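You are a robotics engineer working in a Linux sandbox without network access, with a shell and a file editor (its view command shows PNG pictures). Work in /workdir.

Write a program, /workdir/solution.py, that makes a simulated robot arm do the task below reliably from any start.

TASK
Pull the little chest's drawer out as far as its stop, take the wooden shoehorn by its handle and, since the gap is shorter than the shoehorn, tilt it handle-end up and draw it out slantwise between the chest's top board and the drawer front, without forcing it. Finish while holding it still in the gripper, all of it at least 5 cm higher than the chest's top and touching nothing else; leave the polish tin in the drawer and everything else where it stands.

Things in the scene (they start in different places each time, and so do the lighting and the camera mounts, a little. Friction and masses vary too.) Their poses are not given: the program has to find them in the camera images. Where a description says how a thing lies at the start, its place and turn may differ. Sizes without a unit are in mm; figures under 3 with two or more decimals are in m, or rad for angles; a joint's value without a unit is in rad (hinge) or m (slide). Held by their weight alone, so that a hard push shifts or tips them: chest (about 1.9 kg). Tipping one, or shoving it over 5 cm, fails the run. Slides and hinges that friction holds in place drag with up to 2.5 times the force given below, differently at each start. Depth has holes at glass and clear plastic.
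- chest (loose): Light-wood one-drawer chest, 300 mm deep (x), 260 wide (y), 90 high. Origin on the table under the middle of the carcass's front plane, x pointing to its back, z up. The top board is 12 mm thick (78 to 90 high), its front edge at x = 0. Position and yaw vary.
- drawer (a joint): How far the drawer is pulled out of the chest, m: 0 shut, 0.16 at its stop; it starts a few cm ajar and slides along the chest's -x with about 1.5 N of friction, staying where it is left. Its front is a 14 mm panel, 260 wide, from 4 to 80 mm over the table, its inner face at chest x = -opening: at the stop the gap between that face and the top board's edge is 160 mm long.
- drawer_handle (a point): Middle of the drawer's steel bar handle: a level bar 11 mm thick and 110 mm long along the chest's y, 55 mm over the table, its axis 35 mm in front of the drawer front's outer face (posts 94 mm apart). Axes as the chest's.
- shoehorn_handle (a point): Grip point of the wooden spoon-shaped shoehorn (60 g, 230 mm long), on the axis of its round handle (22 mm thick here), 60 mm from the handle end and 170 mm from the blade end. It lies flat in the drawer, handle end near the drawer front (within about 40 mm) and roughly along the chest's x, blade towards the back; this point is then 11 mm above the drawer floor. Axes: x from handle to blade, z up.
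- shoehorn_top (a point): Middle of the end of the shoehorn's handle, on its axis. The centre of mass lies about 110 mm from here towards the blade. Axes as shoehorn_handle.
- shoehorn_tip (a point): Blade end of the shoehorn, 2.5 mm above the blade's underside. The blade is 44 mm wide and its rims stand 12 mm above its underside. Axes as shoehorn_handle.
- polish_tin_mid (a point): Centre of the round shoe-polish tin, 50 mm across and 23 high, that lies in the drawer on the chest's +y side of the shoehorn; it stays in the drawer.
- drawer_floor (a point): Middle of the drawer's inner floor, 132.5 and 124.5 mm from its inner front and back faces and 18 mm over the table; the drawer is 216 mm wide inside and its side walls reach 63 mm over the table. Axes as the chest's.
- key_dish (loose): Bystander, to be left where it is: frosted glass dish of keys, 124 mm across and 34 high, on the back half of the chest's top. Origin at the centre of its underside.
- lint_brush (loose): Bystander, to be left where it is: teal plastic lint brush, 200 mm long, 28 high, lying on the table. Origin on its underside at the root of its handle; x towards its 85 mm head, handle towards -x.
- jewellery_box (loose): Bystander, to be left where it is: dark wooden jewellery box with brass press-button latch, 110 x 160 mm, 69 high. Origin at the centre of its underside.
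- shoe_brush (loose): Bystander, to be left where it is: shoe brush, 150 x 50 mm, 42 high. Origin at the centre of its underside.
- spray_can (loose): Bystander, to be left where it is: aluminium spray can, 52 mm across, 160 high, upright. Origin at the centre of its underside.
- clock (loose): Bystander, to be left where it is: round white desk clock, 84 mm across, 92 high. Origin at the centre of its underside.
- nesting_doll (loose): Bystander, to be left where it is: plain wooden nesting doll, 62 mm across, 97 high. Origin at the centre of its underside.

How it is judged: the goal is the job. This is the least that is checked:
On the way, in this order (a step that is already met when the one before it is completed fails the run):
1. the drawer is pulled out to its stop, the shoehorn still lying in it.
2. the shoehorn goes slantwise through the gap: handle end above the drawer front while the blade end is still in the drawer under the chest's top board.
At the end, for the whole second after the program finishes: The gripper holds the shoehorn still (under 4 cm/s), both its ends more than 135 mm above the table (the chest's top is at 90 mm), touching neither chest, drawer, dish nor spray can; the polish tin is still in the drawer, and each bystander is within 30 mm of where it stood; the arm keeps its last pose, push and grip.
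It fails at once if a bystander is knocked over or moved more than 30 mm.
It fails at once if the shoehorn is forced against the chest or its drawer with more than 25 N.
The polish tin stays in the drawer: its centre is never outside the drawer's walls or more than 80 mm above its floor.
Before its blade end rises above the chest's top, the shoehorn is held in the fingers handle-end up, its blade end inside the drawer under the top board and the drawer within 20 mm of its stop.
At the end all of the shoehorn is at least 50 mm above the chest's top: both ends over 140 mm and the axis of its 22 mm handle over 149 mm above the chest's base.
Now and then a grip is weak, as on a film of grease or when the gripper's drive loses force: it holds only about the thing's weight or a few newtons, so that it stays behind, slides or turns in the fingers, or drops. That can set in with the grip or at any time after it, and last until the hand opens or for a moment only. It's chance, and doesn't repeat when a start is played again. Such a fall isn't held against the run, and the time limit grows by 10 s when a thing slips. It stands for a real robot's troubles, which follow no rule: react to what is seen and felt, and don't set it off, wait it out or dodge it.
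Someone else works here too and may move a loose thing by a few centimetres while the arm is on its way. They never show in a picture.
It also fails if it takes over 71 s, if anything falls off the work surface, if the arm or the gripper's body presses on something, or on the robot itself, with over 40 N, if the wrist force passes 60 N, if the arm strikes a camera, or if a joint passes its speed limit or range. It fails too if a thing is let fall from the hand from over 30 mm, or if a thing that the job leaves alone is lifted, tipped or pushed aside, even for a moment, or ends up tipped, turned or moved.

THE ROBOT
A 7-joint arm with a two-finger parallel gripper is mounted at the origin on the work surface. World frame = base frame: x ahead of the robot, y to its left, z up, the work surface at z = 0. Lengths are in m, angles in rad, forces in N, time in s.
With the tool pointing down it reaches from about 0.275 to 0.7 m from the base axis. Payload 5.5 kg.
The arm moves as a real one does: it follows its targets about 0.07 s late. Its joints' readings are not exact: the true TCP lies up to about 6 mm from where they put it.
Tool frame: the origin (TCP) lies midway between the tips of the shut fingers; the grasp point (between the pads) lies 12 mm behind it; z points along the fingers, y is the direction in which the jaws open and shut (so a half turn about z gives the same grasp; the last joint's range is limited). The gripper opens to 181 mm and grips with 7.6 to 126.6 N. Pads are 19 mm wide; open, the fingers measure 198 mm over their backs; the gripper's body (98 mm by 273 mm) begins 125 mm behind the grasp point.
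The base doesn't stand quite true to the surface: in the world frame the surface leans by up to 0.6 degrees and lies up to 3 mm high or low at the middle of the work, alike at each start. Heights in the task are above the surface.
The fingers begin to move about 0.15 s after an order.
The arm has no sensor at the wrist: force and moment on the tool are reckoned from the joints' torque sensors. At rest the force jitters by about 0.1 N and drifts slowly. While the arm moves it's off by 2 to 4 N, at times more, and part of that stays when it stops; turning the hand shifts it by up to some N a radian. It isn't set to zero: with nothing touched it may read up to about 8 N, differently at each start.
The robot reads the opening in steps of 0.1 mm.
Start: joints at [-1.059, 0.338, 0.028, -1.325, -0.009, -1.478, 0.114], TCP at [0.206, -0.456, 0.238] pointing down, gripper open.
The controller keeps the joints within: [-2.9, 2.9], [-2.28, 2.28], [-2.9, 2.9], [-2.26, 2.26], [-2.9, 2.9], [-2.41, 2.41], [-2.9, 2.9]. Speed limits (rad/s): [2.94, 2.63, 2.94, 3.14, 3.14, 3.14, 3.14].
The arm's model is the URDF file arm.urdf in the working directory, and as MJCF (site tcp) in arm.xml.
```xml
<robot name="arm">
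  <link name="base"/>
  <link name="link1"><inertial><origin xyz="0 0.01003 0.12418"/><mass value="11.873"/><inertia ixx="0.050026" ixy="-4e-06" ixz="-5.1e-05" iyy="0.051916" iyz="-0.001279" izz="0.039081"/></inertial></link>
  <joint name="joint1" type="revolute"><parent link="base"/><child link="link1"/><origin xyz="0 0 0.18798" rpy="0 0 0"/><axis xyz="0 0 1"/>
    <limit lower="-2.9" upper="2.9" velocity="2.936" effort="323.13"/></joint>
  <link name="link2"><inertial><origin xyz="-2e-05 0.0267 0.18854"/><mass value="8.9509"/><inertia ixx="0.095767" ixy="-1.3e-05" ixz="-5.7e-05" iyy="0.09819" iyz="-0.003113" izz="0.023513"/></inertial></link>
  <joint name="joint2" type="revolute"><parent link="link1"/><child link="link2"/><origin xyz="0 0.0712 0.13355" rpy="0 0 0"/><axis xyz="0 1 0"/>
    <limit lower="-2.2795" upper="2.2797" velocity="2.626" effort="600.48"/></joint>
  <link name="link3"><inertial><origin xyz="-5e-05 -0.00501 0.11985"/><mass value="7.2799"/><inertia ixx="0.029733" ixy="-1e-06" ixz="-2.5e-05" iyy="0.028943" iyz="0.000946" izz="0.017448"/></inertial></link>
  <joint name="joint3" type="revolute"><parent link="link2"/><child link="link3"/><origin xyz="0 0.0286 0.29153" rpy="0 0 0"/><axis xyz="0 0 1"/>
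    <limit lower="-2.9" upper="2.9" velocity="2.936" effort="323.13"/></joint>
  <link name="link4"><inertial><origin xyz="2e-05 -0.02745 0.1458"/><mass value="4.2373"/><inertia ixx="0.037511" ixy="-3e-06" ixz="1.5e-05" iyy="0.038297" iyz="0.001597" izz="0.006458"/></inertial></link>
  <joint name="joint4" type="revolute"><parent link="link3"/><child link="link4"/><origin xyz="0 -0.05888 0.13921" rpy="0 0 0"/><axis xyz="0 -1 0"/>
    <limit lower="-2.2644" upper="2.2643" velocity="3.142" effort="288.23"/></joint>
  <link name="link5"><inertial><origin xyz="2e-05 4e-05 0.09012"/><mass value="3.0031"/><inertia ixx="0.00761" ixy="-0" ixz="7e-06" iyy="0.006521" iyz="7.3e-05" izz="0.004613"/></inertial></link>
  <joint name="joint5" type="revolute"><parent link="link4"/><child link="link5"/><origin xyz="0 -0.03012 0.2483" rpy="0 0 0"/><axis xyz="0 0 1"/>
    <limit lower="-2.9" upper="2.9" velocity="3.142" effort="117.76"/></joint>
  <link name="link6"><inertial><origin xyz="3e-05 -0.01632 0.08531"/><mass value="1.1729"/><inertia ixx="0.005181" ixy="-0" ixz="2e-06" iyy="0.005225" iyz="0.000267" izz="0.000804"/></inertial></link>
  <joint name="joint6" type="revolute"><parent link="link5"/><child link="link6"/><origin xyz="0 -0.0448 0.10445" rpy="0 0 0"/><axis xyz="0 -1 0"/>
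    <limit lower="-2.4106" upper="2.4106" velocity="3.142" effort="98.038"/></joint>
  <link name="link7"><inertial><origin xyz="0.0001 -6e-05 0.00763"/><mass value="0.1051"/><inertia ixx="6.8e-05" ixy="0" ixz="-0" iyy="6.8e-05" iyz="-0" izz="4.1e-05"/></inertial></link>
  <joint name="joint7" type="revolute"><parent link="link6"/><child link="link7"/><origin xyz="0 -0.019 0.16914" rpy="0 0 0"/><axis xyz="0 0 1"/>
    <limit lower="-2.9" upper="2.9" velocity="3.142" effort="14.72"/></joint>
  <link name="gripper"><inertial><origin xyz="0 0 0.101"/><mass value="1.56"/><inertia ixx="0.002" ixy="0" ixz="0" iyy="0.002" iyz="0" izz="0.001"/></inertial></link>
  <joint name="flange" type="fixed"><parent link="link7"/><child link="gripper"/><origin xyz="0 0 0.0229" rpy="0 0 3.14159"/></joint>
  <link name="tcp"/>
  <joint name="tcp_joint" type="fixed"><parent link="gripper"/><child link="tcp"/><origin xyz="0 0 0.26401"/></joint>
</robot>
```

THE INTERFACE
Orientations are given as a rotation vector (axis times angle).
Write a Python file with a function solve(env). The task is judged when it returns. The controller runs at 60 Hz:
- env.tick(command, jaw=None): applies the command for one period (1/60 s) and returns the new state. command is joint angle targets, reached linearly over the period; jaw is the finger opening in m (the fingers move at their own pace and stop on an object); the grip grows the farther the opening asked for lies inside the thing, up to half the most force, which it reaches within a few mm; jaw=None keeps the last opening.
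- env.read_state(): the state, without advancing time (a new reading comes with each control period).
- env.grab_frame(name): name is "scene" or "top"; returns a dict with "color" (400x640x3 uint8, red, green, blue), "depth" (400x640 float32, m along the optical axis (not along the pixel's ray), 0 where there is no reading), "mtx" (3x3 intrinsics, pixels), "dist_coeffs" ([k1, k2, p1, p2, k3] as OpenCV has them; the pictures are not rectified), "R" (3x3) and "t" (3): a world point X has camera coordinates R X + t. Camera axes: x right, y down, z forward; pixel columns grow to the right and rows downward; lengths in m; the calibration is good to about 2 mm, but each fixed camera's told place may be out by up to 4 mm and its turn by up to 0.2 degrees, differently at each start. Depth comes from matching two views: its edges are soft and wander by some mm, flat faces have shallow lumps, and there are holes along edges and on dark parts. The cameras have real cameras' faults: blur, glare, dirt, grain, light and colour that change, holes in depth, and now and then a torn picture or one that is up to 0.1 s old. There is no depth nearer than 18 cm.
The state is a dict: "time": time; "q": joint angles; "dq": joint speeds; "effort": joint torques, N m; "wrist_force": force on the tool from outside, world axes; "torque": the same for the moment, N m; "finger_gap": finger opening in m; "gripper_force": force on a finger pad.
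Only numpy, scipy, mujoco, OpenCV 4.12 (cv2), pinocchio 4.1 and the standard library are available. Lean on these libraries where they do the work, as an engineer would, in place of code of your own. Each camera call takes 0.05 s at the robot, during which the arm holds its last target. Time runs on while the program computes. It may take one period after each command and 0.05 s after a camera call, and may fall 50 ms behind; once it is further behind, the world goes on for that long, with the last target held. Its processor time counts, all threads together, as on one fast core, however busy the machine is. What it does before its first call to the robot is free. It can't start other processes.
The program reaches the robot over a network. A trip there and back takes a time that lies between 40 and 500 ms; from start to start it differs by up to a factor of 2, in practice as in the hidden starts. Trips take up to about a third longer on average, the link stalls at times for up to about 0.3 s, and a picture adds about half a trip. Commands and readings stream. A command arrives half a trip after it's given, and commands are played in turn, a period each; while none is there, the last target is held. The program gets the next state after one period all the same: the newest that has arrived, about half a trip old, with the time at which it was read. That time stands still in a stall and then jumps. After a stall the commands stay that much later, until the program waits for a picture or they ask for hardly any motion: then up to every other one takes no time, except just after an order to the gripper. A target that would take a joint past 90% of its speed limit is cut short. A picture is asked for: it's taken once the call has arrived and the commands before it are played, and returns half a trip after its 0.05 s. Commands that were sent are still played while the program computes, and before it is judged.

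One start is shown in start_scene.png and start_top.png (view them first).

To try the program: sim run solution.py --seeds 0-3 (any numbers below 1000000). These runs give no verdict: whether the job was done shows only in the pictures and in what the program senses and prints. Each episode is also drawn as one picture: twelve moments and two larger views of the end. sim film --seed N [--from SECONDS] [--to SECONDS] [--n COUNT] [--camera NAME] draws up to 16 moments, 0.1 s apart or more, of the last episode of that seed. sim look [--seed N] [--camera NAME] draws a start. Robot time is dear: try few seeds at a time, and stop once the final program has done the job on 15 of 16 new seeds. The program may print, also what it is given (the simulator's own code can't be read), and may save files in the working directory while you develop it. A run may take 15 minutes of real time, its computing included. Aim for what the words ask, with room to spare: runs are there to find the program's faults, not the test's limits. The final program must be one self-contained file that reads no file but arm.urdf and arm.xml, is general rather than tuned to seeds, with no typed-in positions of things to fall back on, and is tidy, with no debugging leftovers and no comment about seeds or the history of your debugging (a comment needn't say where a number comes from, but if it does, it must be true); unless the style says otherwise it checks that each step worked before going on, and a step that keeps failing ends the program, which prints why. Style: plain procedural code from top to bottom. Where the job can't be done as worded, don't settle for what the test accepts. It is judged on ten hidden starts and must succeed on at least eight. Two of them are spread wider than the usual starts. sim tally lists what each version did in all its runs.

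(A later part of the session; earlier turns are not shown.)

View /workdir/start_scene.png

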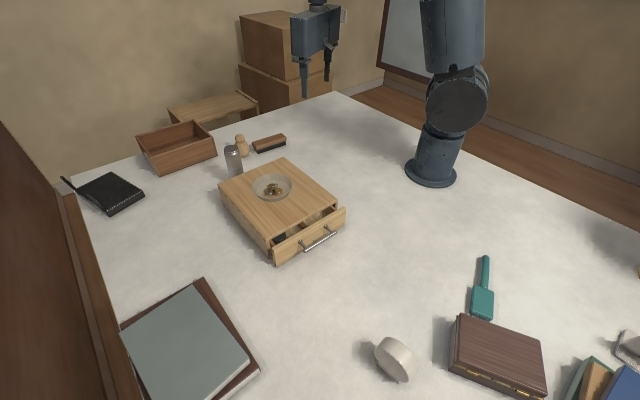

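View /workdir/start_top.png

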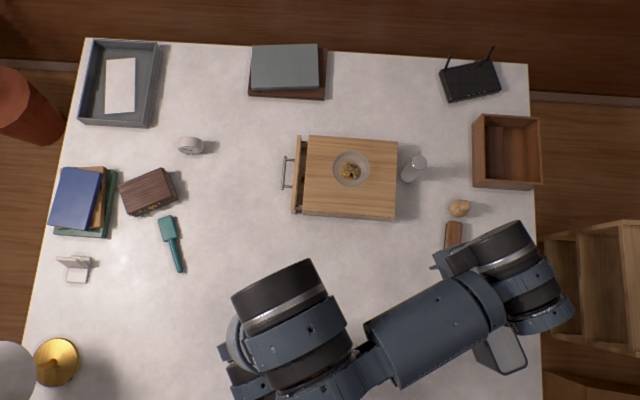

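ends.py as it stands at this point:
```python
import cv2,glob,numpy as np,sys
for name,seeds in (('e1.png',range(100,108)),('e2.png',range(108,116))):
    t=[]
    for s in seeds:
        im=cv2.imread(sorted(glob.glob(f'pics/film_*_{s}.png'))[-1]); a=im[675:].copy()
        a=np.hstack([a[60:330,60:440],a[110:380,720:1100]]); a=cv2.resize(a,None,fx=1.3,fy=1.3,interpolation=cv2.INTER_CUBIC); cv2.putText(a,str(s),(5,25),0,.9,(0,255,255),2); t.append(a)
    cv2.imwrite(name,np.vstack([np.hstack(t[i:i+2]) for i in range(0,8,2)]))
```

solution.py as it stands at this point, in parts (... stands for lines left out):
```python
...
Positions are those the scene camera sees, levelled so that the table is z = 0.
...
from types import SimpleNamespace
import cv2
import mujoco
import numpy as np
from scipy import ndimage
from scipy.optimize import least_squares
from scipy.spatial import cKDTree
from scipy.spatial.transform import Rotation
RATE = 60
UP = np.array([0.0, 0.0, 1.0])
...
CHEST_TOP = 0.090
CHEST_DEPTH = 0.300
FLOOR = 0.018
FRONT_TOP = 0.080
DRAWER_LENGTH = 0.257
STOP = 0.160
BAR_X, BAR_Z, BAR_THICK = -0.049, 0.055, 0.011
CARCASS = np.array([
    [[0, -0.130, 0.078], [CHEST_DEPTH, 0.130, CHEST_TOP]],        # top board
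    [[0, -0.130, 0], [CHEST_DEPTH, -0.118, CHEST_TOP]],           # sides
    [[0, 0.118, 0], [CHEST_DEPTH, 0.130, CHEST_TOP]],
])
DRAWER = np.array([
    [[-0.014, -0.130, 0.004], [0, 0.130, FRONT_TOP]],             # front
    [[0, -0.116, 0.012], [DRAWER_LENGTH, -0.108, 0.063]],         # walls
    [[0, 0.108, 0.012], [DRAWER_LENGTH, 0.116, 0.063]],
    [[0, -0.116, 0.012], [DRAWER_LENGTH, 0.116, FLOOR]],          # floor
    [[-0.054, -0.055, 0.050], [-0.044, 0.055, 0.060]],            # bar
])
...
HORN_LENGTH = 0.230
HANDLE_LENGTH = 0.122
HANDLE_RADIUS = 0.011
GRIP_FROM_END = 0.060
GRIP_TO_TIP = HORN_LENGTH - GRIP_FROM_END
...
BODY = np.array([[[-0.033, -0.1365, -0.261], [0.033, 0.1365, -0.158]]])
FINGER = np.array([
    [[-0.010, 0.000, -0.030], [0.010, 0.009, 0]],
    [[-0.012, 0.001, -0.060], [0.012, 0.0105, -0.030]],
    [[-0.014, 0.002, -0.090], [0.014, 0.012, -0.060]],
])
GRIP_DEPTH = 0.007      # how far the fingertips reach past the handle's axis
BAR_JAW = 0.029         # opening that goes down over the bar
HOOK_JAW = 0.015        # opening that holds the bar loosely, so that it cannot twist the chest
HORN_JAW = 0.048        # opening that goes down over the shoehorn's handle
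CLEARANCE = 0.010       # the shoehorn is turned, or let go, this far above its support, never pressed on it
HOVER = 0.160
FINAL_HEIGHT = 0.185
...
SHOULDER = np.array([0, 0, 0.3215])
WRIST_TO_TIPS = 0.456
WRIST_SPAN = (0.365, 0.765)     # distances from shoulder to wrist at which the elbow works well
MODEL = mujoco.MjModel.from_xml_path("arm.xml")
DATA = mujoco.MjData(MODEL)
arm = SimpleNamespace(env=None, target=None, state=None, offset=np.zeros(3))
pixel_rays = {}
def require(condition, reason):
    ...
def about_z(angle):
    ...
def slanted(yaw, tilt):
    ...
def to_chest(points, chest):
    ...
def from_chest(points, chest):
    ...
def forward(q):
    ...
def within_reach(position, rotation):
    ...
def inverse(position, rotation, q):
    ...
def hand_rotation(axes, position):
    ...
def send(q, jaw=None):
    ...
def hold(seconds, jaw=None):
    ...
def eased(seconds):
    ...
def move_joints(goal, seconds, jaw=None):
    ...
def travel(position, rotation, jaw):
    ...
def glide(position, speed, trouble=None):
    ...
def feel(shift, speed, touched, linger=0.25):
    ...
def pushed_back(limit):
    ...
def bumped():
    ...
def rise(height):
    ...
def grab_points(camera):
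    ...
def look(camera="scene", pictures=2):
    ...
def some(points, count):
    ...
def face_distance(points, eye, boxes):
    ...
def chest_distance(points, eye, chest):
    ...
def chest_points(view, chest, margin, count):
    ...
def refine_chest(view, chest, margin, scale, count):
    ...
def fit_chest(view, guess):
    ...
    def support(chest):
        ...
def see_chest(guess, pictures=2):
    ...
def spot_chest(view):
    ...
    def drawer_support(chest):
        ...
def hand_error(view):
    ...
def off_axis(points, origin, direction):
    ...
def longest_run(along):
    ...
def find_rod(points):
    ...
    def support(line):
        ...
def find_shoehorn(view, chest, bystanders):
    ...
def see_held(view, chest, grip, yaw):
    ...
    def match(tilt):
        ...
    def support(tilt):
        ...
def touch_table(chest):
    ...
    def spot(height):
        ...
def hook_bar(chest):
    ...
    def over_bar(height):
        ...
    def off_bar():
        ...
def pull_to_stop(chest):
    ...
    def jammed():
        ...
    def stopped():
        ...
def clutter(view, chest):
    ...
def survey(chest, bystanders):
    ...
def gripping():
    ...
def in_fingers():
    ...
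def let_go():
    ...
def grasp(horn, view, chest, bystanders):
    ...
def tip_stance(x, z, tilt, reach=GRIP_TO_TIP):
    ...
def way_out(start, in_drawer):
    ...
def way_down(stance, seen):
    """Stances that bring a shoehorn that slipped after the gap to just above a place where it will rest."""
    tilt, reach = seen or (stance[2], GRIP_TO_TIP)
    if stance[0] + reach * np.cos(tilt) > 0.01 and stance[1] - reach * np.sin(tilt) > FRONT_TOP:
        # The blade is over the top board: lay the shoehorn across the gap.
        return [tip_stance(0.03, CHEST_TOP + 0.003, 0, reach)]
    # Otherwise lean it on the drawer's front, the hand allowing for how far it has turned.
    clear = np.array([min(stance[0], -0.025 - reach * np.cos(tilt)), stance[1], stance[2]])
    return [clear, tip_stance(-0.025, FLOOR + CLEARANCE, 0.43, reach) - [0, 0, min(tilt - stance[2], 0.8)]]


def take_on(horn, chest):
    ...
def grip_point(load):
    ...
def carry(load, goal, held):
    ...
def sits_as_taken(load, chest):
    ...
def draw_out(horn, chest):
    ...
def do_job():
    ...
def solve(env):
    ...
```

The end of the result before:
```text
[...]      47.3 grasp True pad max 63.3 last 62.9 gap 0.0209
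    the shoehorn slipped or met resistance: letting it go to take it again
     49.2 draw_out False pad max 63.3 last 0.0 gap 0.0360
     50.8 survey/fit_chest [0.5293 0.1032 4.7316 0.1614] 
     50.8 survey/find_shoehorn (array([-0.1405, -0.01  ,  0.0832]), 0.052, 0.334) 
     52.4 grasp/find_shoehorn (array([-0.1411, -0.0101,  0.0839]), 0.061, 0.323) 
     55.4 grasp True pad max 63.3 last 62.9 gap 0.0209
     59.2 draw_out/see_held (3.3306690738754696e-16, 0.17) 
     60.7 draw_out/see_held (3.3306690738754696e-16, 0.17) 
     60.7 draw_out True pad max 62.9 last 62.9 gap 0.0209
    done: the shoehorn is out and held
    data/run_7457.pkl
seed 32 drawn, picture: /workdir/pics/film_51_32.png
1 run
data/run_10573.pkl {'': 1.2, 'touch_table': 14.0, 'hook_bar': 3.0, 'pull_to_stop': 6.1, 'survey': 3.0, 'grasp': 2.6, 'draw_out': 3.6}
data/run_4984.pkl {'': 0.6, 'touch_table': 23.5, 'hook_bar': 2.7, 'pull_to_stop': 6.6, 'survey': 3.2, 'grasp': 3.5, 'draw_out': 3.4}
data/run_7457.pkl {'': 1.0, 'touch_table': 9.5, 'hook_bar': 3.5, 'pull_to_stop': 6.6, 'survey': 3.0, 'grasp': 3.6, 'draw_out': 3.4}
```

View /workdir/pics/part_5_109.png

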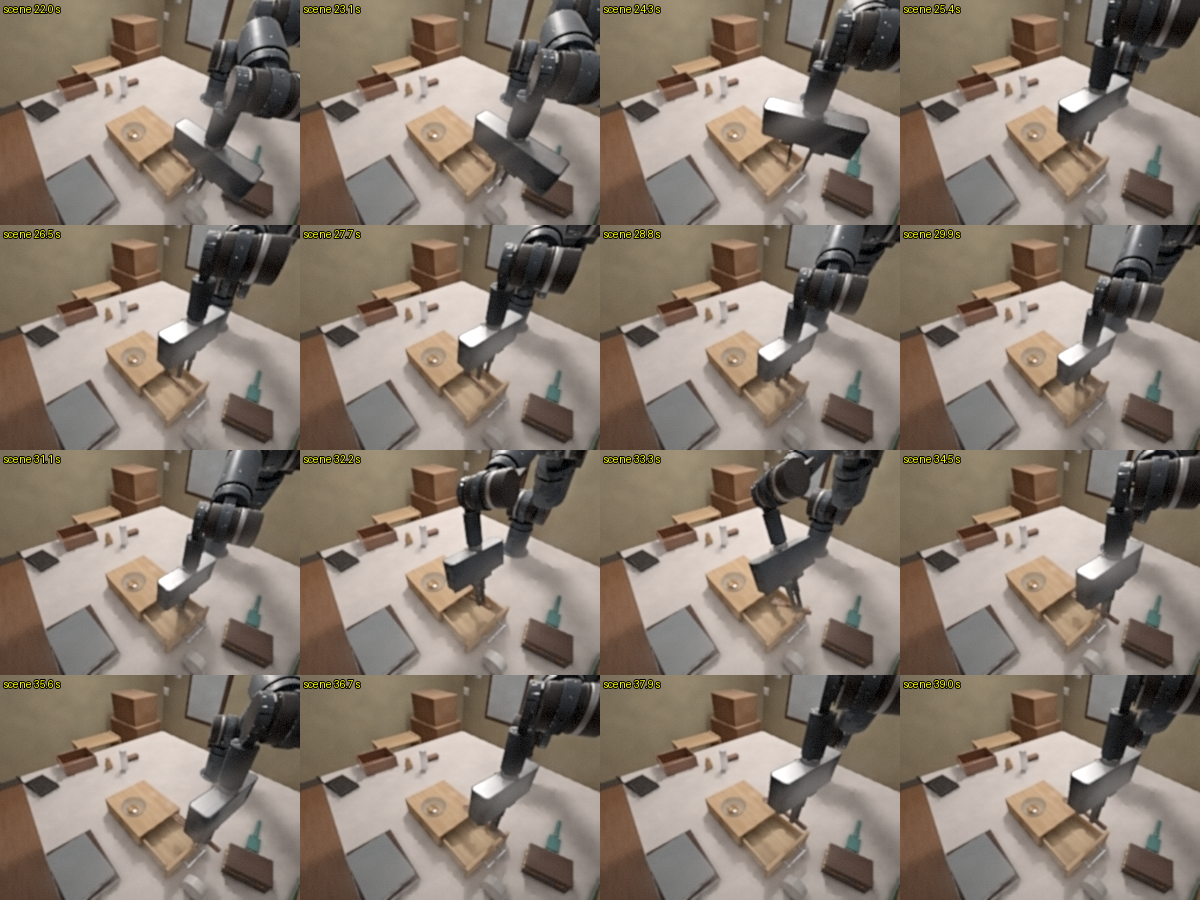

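```bash
cd /workdir; sed -i 's/tip_stance(0.03, CHEST_TOP/tip_stance(0.04, CHEST_TOP/' solution.py; md5sum solution.py; sim run solution.py --seeds 200-207 | grep -v 'drawn\|printed'; sim run solution.py --seeds 208-215 | grep -v 'drawn\|printed'; sed -i 's/range(100,108)/range(200,208)/; s/range(108,116)/range(208,216)/' ends.py; python3 ends.py
```

View /workdir/e1.png

View /workdir/e2.png

```text
21635057b3c6605c94ddf8b6d970a58c  solution.py
seed 200: ran (37.62 s, 1.08 s of it while the program computed)
  peaks (forces smoothed over 0.04 s; joint_speed as a share of its limit): {'wrist_N': 10.31, 'joint_speed': 0.65}
    done: the shoehorn is out and held
seed 201: ran (48.16 s, 1.32 s of it while the program computed)
  peaks (forces smoothed over 0.04 s; joint_speed as a share of its limit): {'wrist_N': 25.9, 'joint_speed': 0.66}
    the shoehorn slipped or met resistance: letting it go to take it again
    done: the shoehorn is out and held
seed 202: ran (39.23 s, 1.0 s of it while the program computed)
  peaks (forces smoothed over 0.04 s; joint_speed as a share of its limit): {'wrist_N': 17.66, 'joint_speed': 0.67}
    done: the shoehorn is out and held
seed 203: ran (37.56 s, 1.04 s of it while the program computed)
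  peaks (forces smoothed over 0.04 s; joint_speed as a share of its limit): {'wrist_N': 8.87, 'joint_speed': 0.65}
    done: the shoehorn is out and held
seed 204: ran (39.7 s, 1.05 s of it while the program computed)
  peaks (forces smoothed over 0.04 s; joint_speed as a share of its limit): {'wrist_N': 10.7, 'joint_speed': 0.65}
    done: the shoehorn is out and held
seed 205: ran (36.72 s, 1.0 s of it while the program computed)
  peaks (forces smoothed over 0.04 s; joint_speed as a share of its limit): {'wrist_N': 8.77, 'joint_speed': 0.66}
    done: the shoehorn is out and held
seed 206: ran (38.87 s, 1.01 s of it while the program computed)
  peaks (forces smoothed over 0.04 s; joint_speed as a share of its limit): {'wrist_N': 9.05, 'joint_speed': 0.64}
    done: the shoehorn is out and held
seed 207: ran (37.08 s, 1.02 s of it while the program computed)
  peaks (forces smoothed over 0.04 s; joint_speed as a share of its limit): {'wrist_N': 9.32, 'joint_speed': 0.66}
    done: the shoehorn is out and held
8 run
seed 208: ran (37.84 s, 1.05 s of it while the program computed)
  peaks (forces smoothed over 0.04 s; joint_speed as a share of its limit): {'wrist_N': 10.52, 'joint_speed': 0.66}
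    done: the shoehorn is out and held
seed 209: ran (37.16 s, 1.01 s of it while the program computed)
  peaks (forces smoothed over 0.04 s; joint_speed as a share of its limit): {'wrist_N': 9.26, 'joint_speed': 0.66}
    done: the shoehorn is out and held
seed 210: ran (38.8 s, 1.14 s of it while the program computed)
  peaks (forces smoothed over 0.04 s; joint_speed as a share of its limit): {'wrist_N': 10.63, 'joint_speed': 0.66}
    done: the shoehorn is out and held
seed 211: ran (38.33 s, 1.04 s of it while the program computed)
  peaks (forces smoothed over 0.04 s; joint_speed as a share of its limit): {'wrist_N': 11.63, 'joint_speed': 0.67}
    done: the shoehorn is out and held
seed 212: ran (38.58 s, 1.01 s of it while the program computed)
  peaks (forces smoothed over 0.04 s; joint_speed as a share of its limit): {'wrist_N': 23.86, 'joint_speed': 0.67}
    done: the shoehorn is out and held
seed 213: ran (40.08 s, 1.04 s of it while the program computed)
  peaks (forces smoothed over 0.04 s; joint_speed as a share of its limit): {'wrist_N': 10.54, 'joint_speed': 0.65}
    done: the shoehorn is out and held
seed 214: ran (53.46 s, 1.44 s of it while the program computed)
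  peaks (forces smoothed over 0.04 s; joint_speed as a share of its limit): {'wrist_N': 12.06, 'joint_speed': 0.66}
    the shoehorn slipped or met resistance: letting it go to take it again
    done: the shoehorn is out and held
seed 215: ran (37.58 s, 0.95 s of it while the program computed)
  peaks (forces smoothed over 0.04 s; joint_speed as a share of its limit): {'wrist_N': 12.16, 'joint_speed': 0.67}
    done: the shoehorn is out and held
8 run
```

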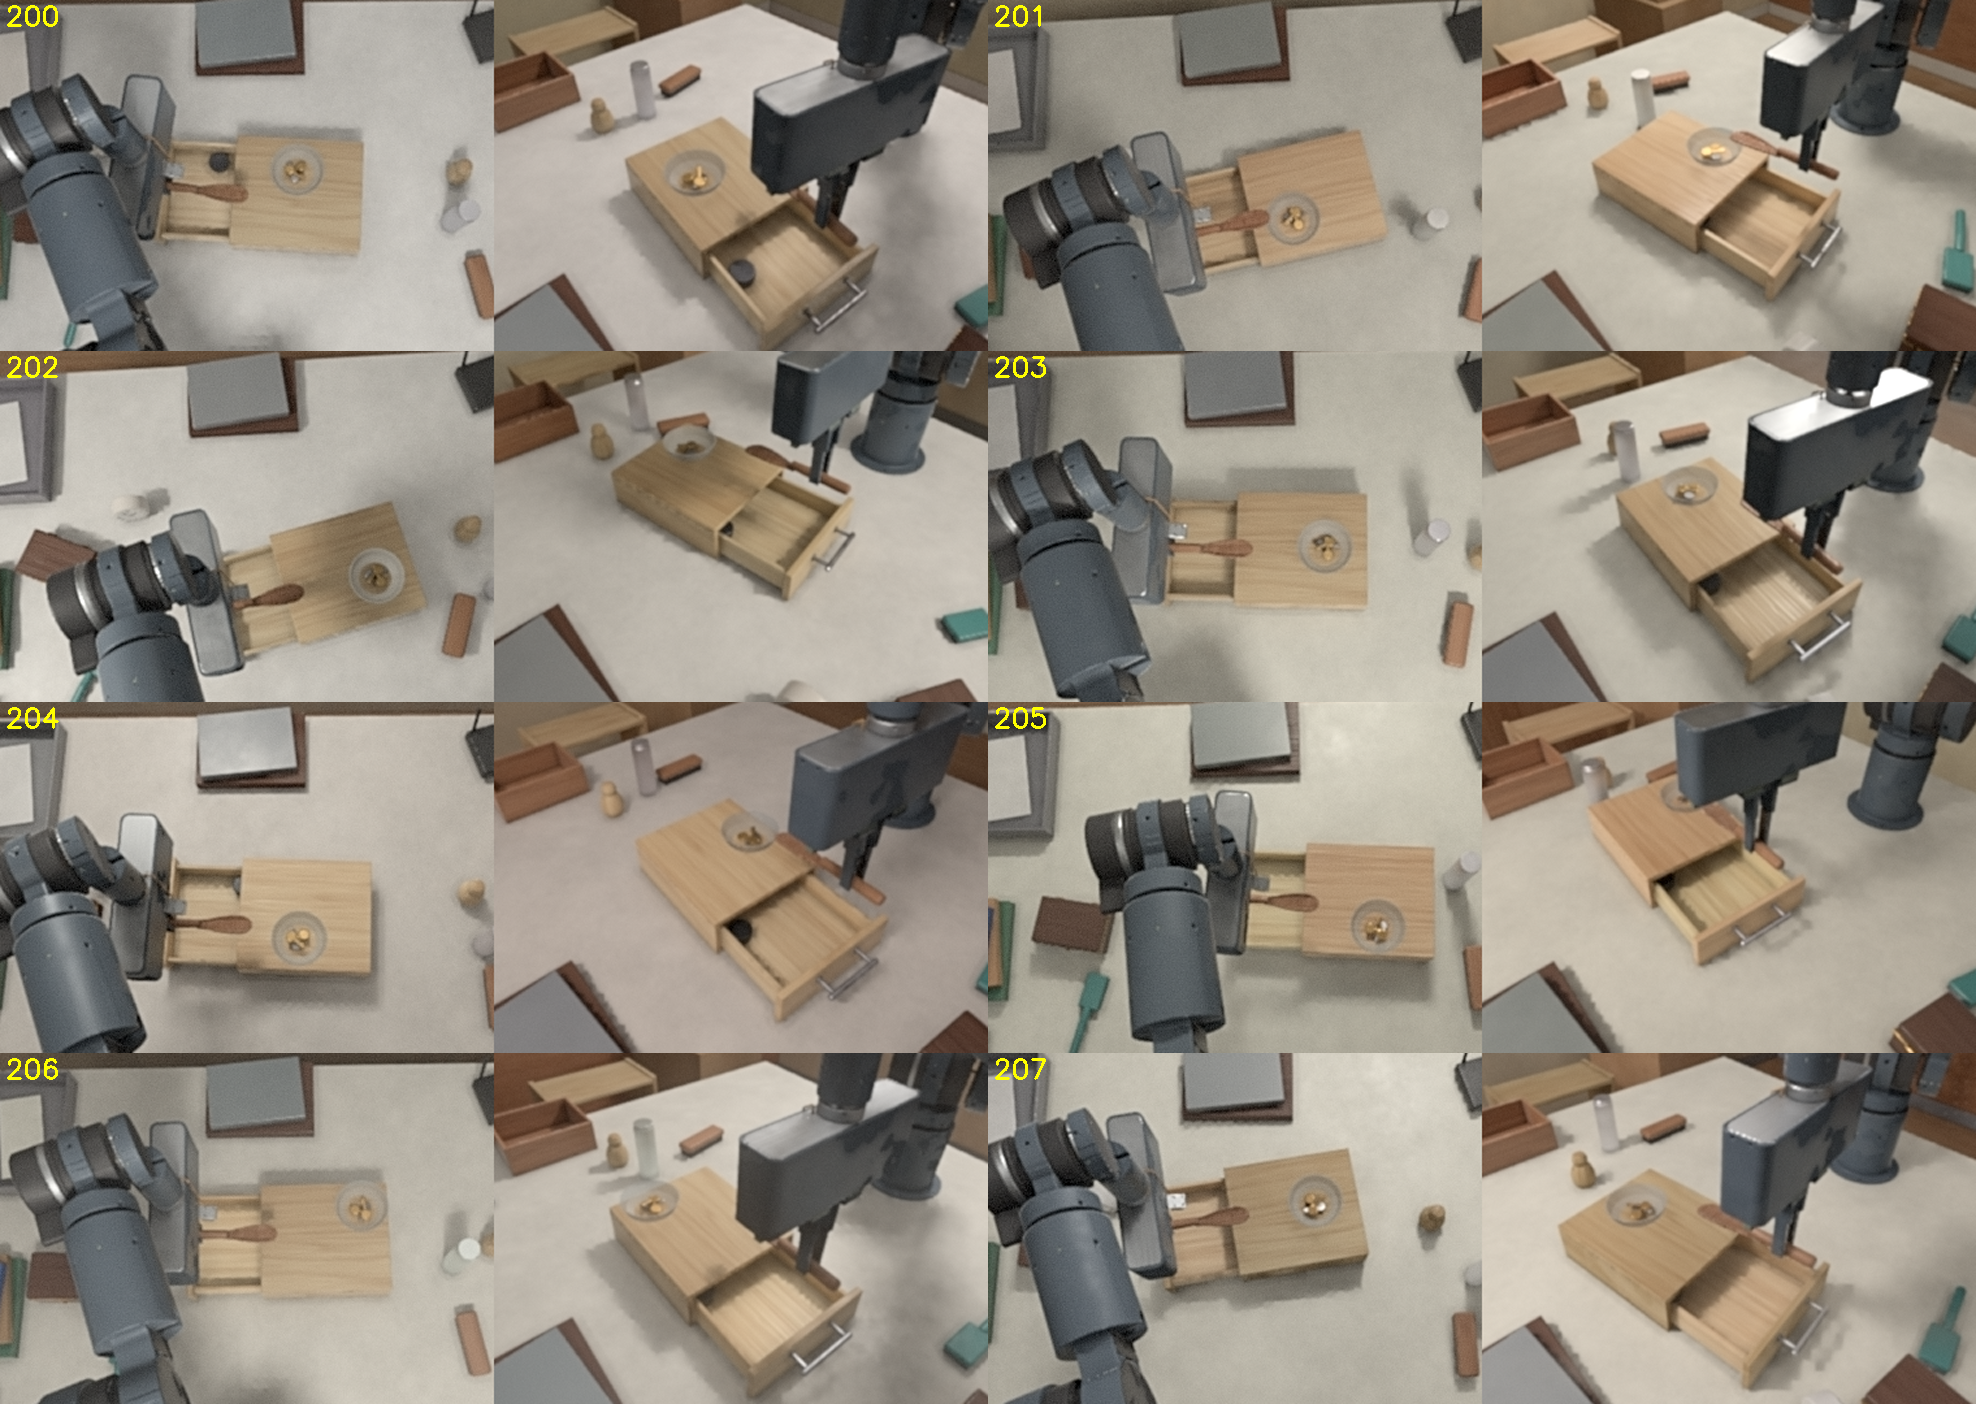

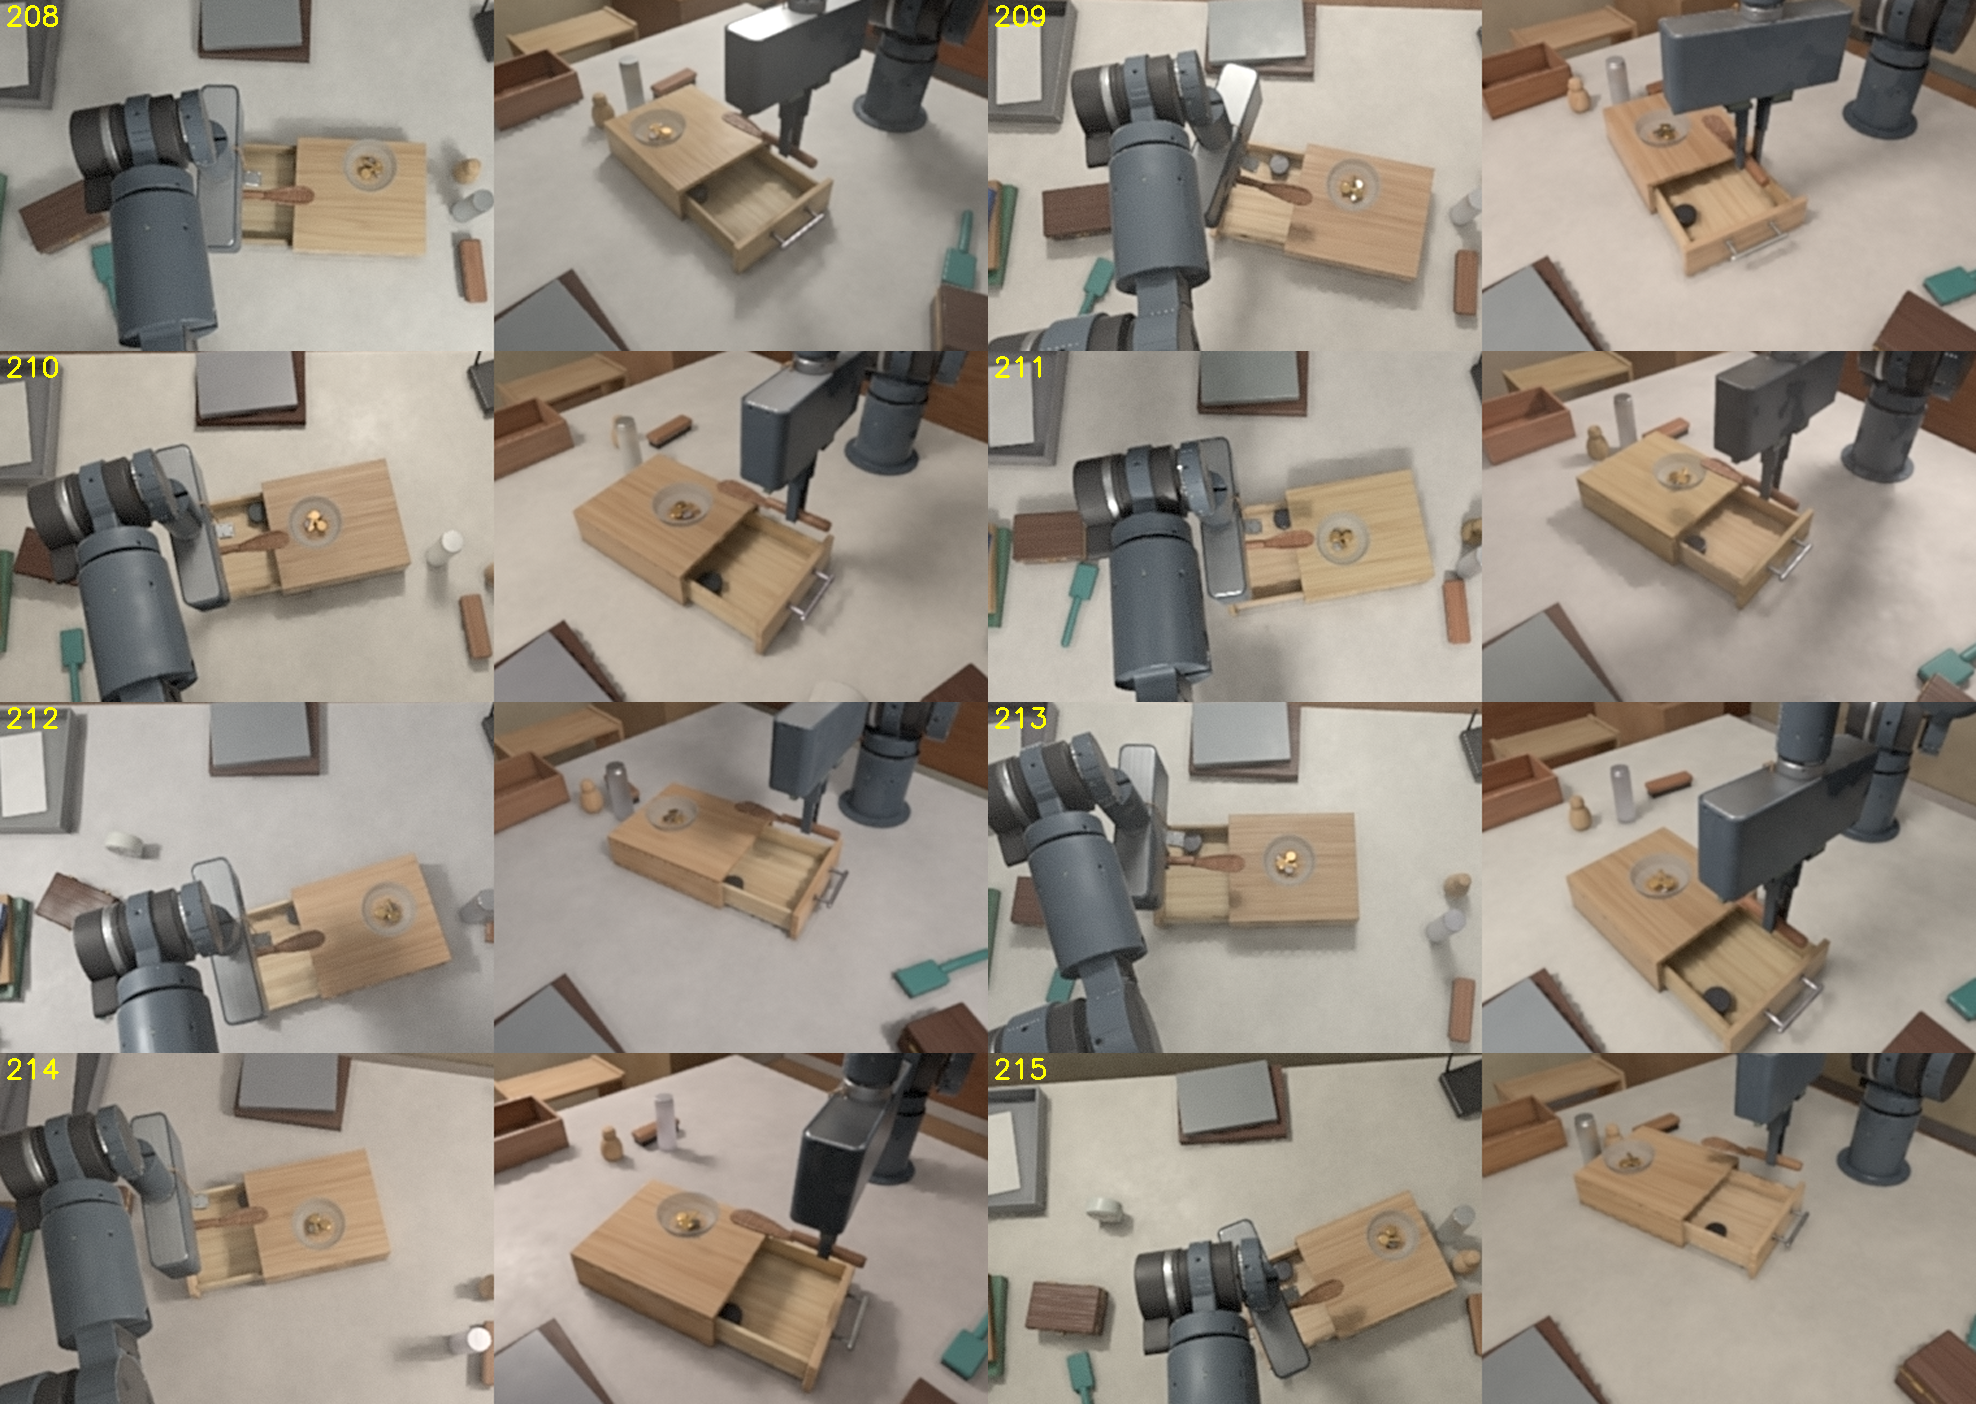

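```bash
cd /workdir; md5sum solution.py; sim film --seed 201 --from 29 --to 41 --n 16; sim film --seed 214 --from 31 --to 45 --n 16; cp $(ls -t pics/part_*_201.png | head -1) r201.png; cp $(ls -t pics/part_*_214.png | head -1) r214.png; sim tally | tail -40; grep -n -i 'seed\|debug\|open(\|print(' solution.py; python3 -m pyflakes solution.py 2>&1 | head -5
```

View /workdir/r201.png

View /workdir/r214.png

```text
21635057b3c6605c94ddf8b6d970a58c  solution.py
picture: /workdir/pics/part_6_201.png
picture: /workdir/pics/part_7_214.png
versions 1-7: 17 runs
version 8, i2.py: 1 runs, on seeds 10; peak wrist force 12 N, highest fall 66 mm, largest shift of a thing to be left alone 3 mm
version 9, i3.py: 1 runs, on seeds 12; peak wrist force 12 N, highest fall 24 mm, largest shift of a thing to be left alone 0 mm
version 10, i1.py: 1 runs, on seeds 9; peak wrist force 19 N, highest fall 3 mm, largest shift of a thing to be left alone 2 mm
version 11, dev.py: 10 runs, on seeds 1,9,20-26; peak wrist force 23 N, highest fall 1 mm, largest shift of a thing to be left alone 27 mm
version 12, i1.py: 1 runs, on seeds 27; peak wrist force 9 N, highest fall 7 mm, largest shift of a thing to be left alone 2 mm
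version 13, i3.py: 1 runs, on seeds 29; peak wrist force 17 N, highest fall 2 mm, largest shift of a thing to be left alone 1 mm
version 14, i2.py: 1 runs, on seeds 28; peak wrist force 12 N, highest fall 4 mm, largest shift of a thing to be left alone 1 mm
version 15, solution.py: 16 runs, on seeds 100-115; peak wrist force 16 N, highest fall 2 mm, largest shift of a thing to be left alone 2 mm
version 16, i1.py: 1 runs, on seeds 108; peak wrist force 14 N, highest fall 4 mm, largest shift of a thing to be left alone 1 mm
version 17, i2.py: 1 runs, on seeds 31; peak wrist force 24 N, highest fall 0 mm, largest shift of a thing to be left alone 3 mm
version 18, i3.py: 1 runs, on seeds 32; peak wrist force 9 N, highest fall 0 mm, largest shift of a thing to be left alone 1 mm
version 19, solution.py as it stands: 16 runs, on seeds 200-215; peak wrist force 26 N, highest fall 4 mm, largest shift of a thing to be left alone 2 mm
171:    seed = arm.target.copy()
172:    here = forward(seed)[0]
173:    seed[0] += np.arctan2(position[1], position[0]) - np.arctan2(here[1], here[0])
174:    goal = inverse(position, rotation, seed)
738:    print("the shoehorn slipped or met resistance: letting it go to take it again")
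776:        print("done: the shoehorn is out and held")
778:        print("stopped:", reason)
```

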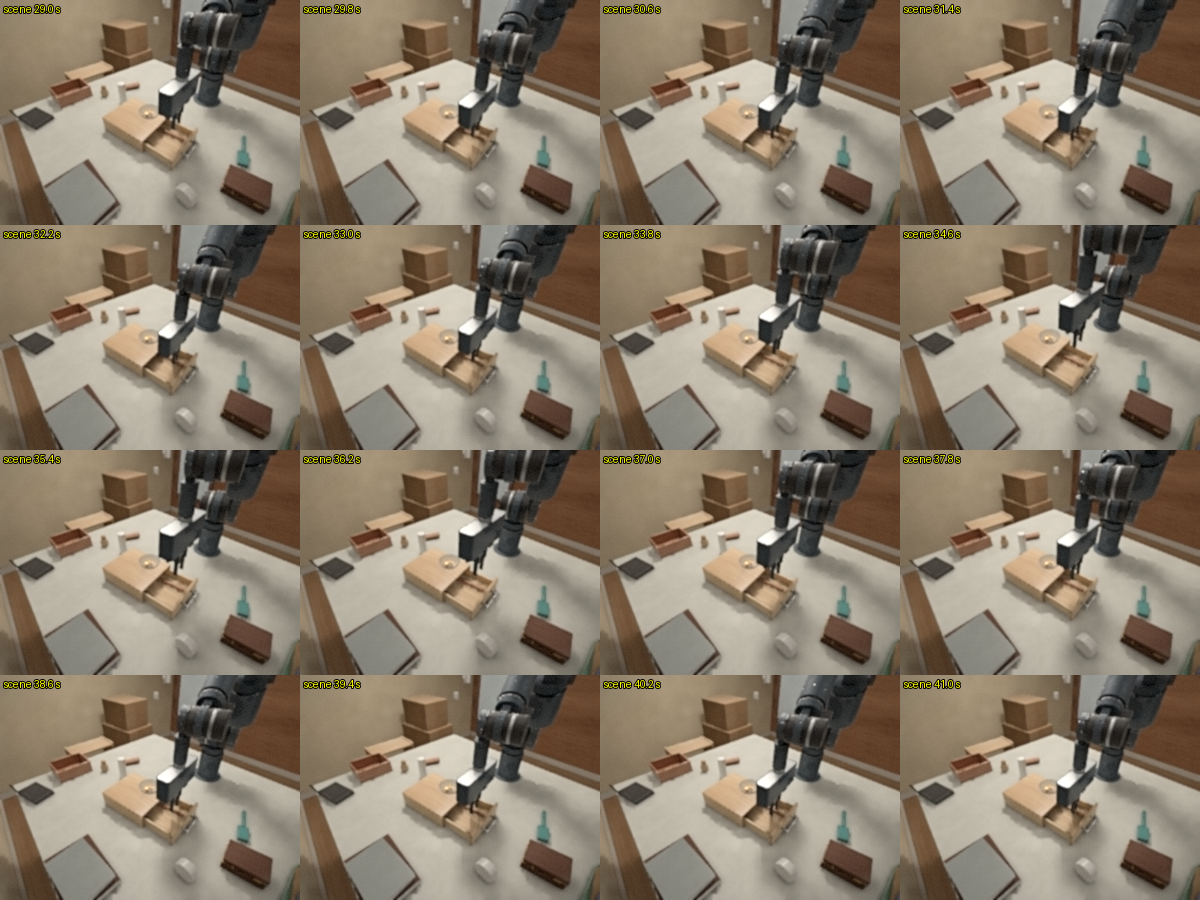

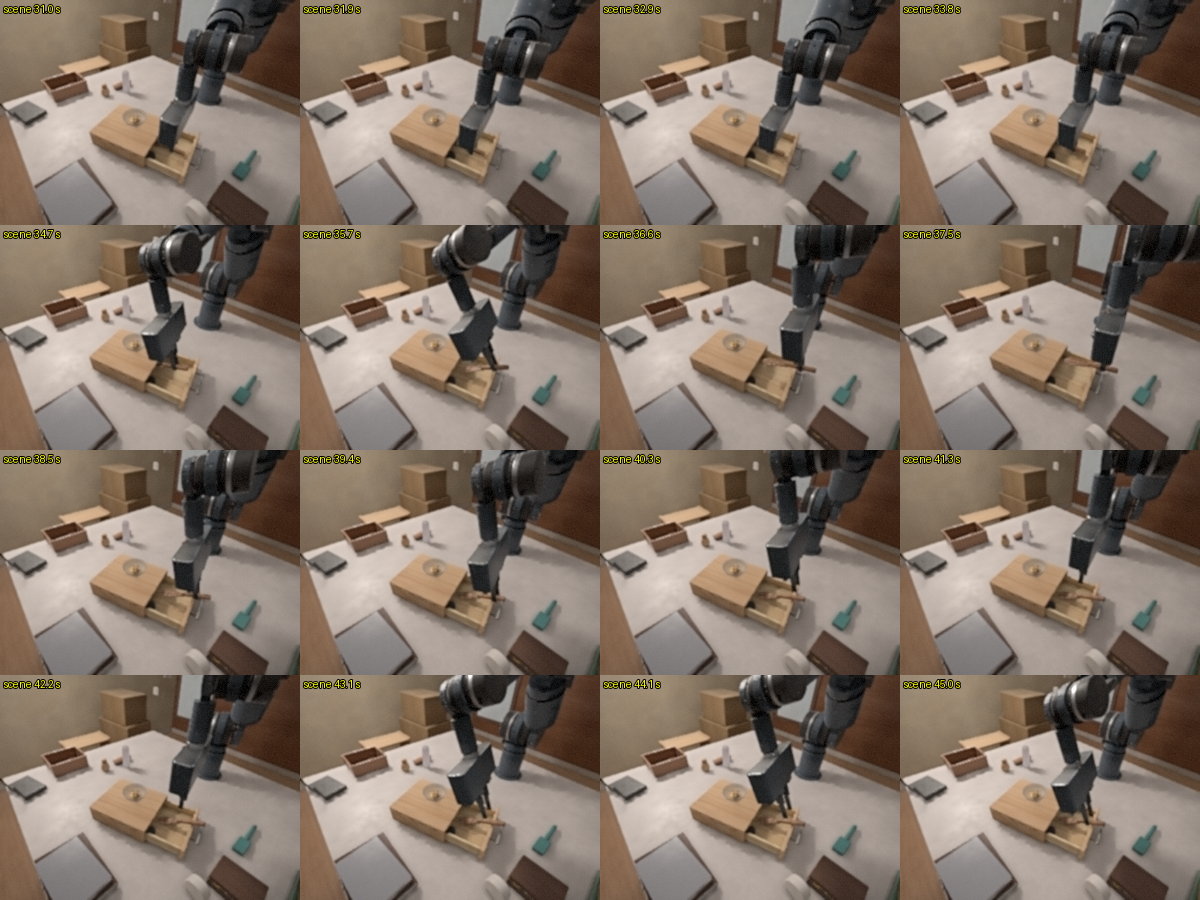

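```bash
cd /workdir; rm -rf data __pycache__ rec.py viz.py per.py exp1.py pl.py v2.py v3.py t[1-6].py dev.py i[1-3].py o[1-3] kin.py clr.py pk.py ends.py m.png e1.png e2.png exp_*.png r201.png r214.png; ls; md5sum solution.py
```

```text
arm.urdf
arm.xml
pics
solution.py
start_scene.png
start_top.png
21635057b3c6605c94ddf8b6d970a58c  solution.py
```

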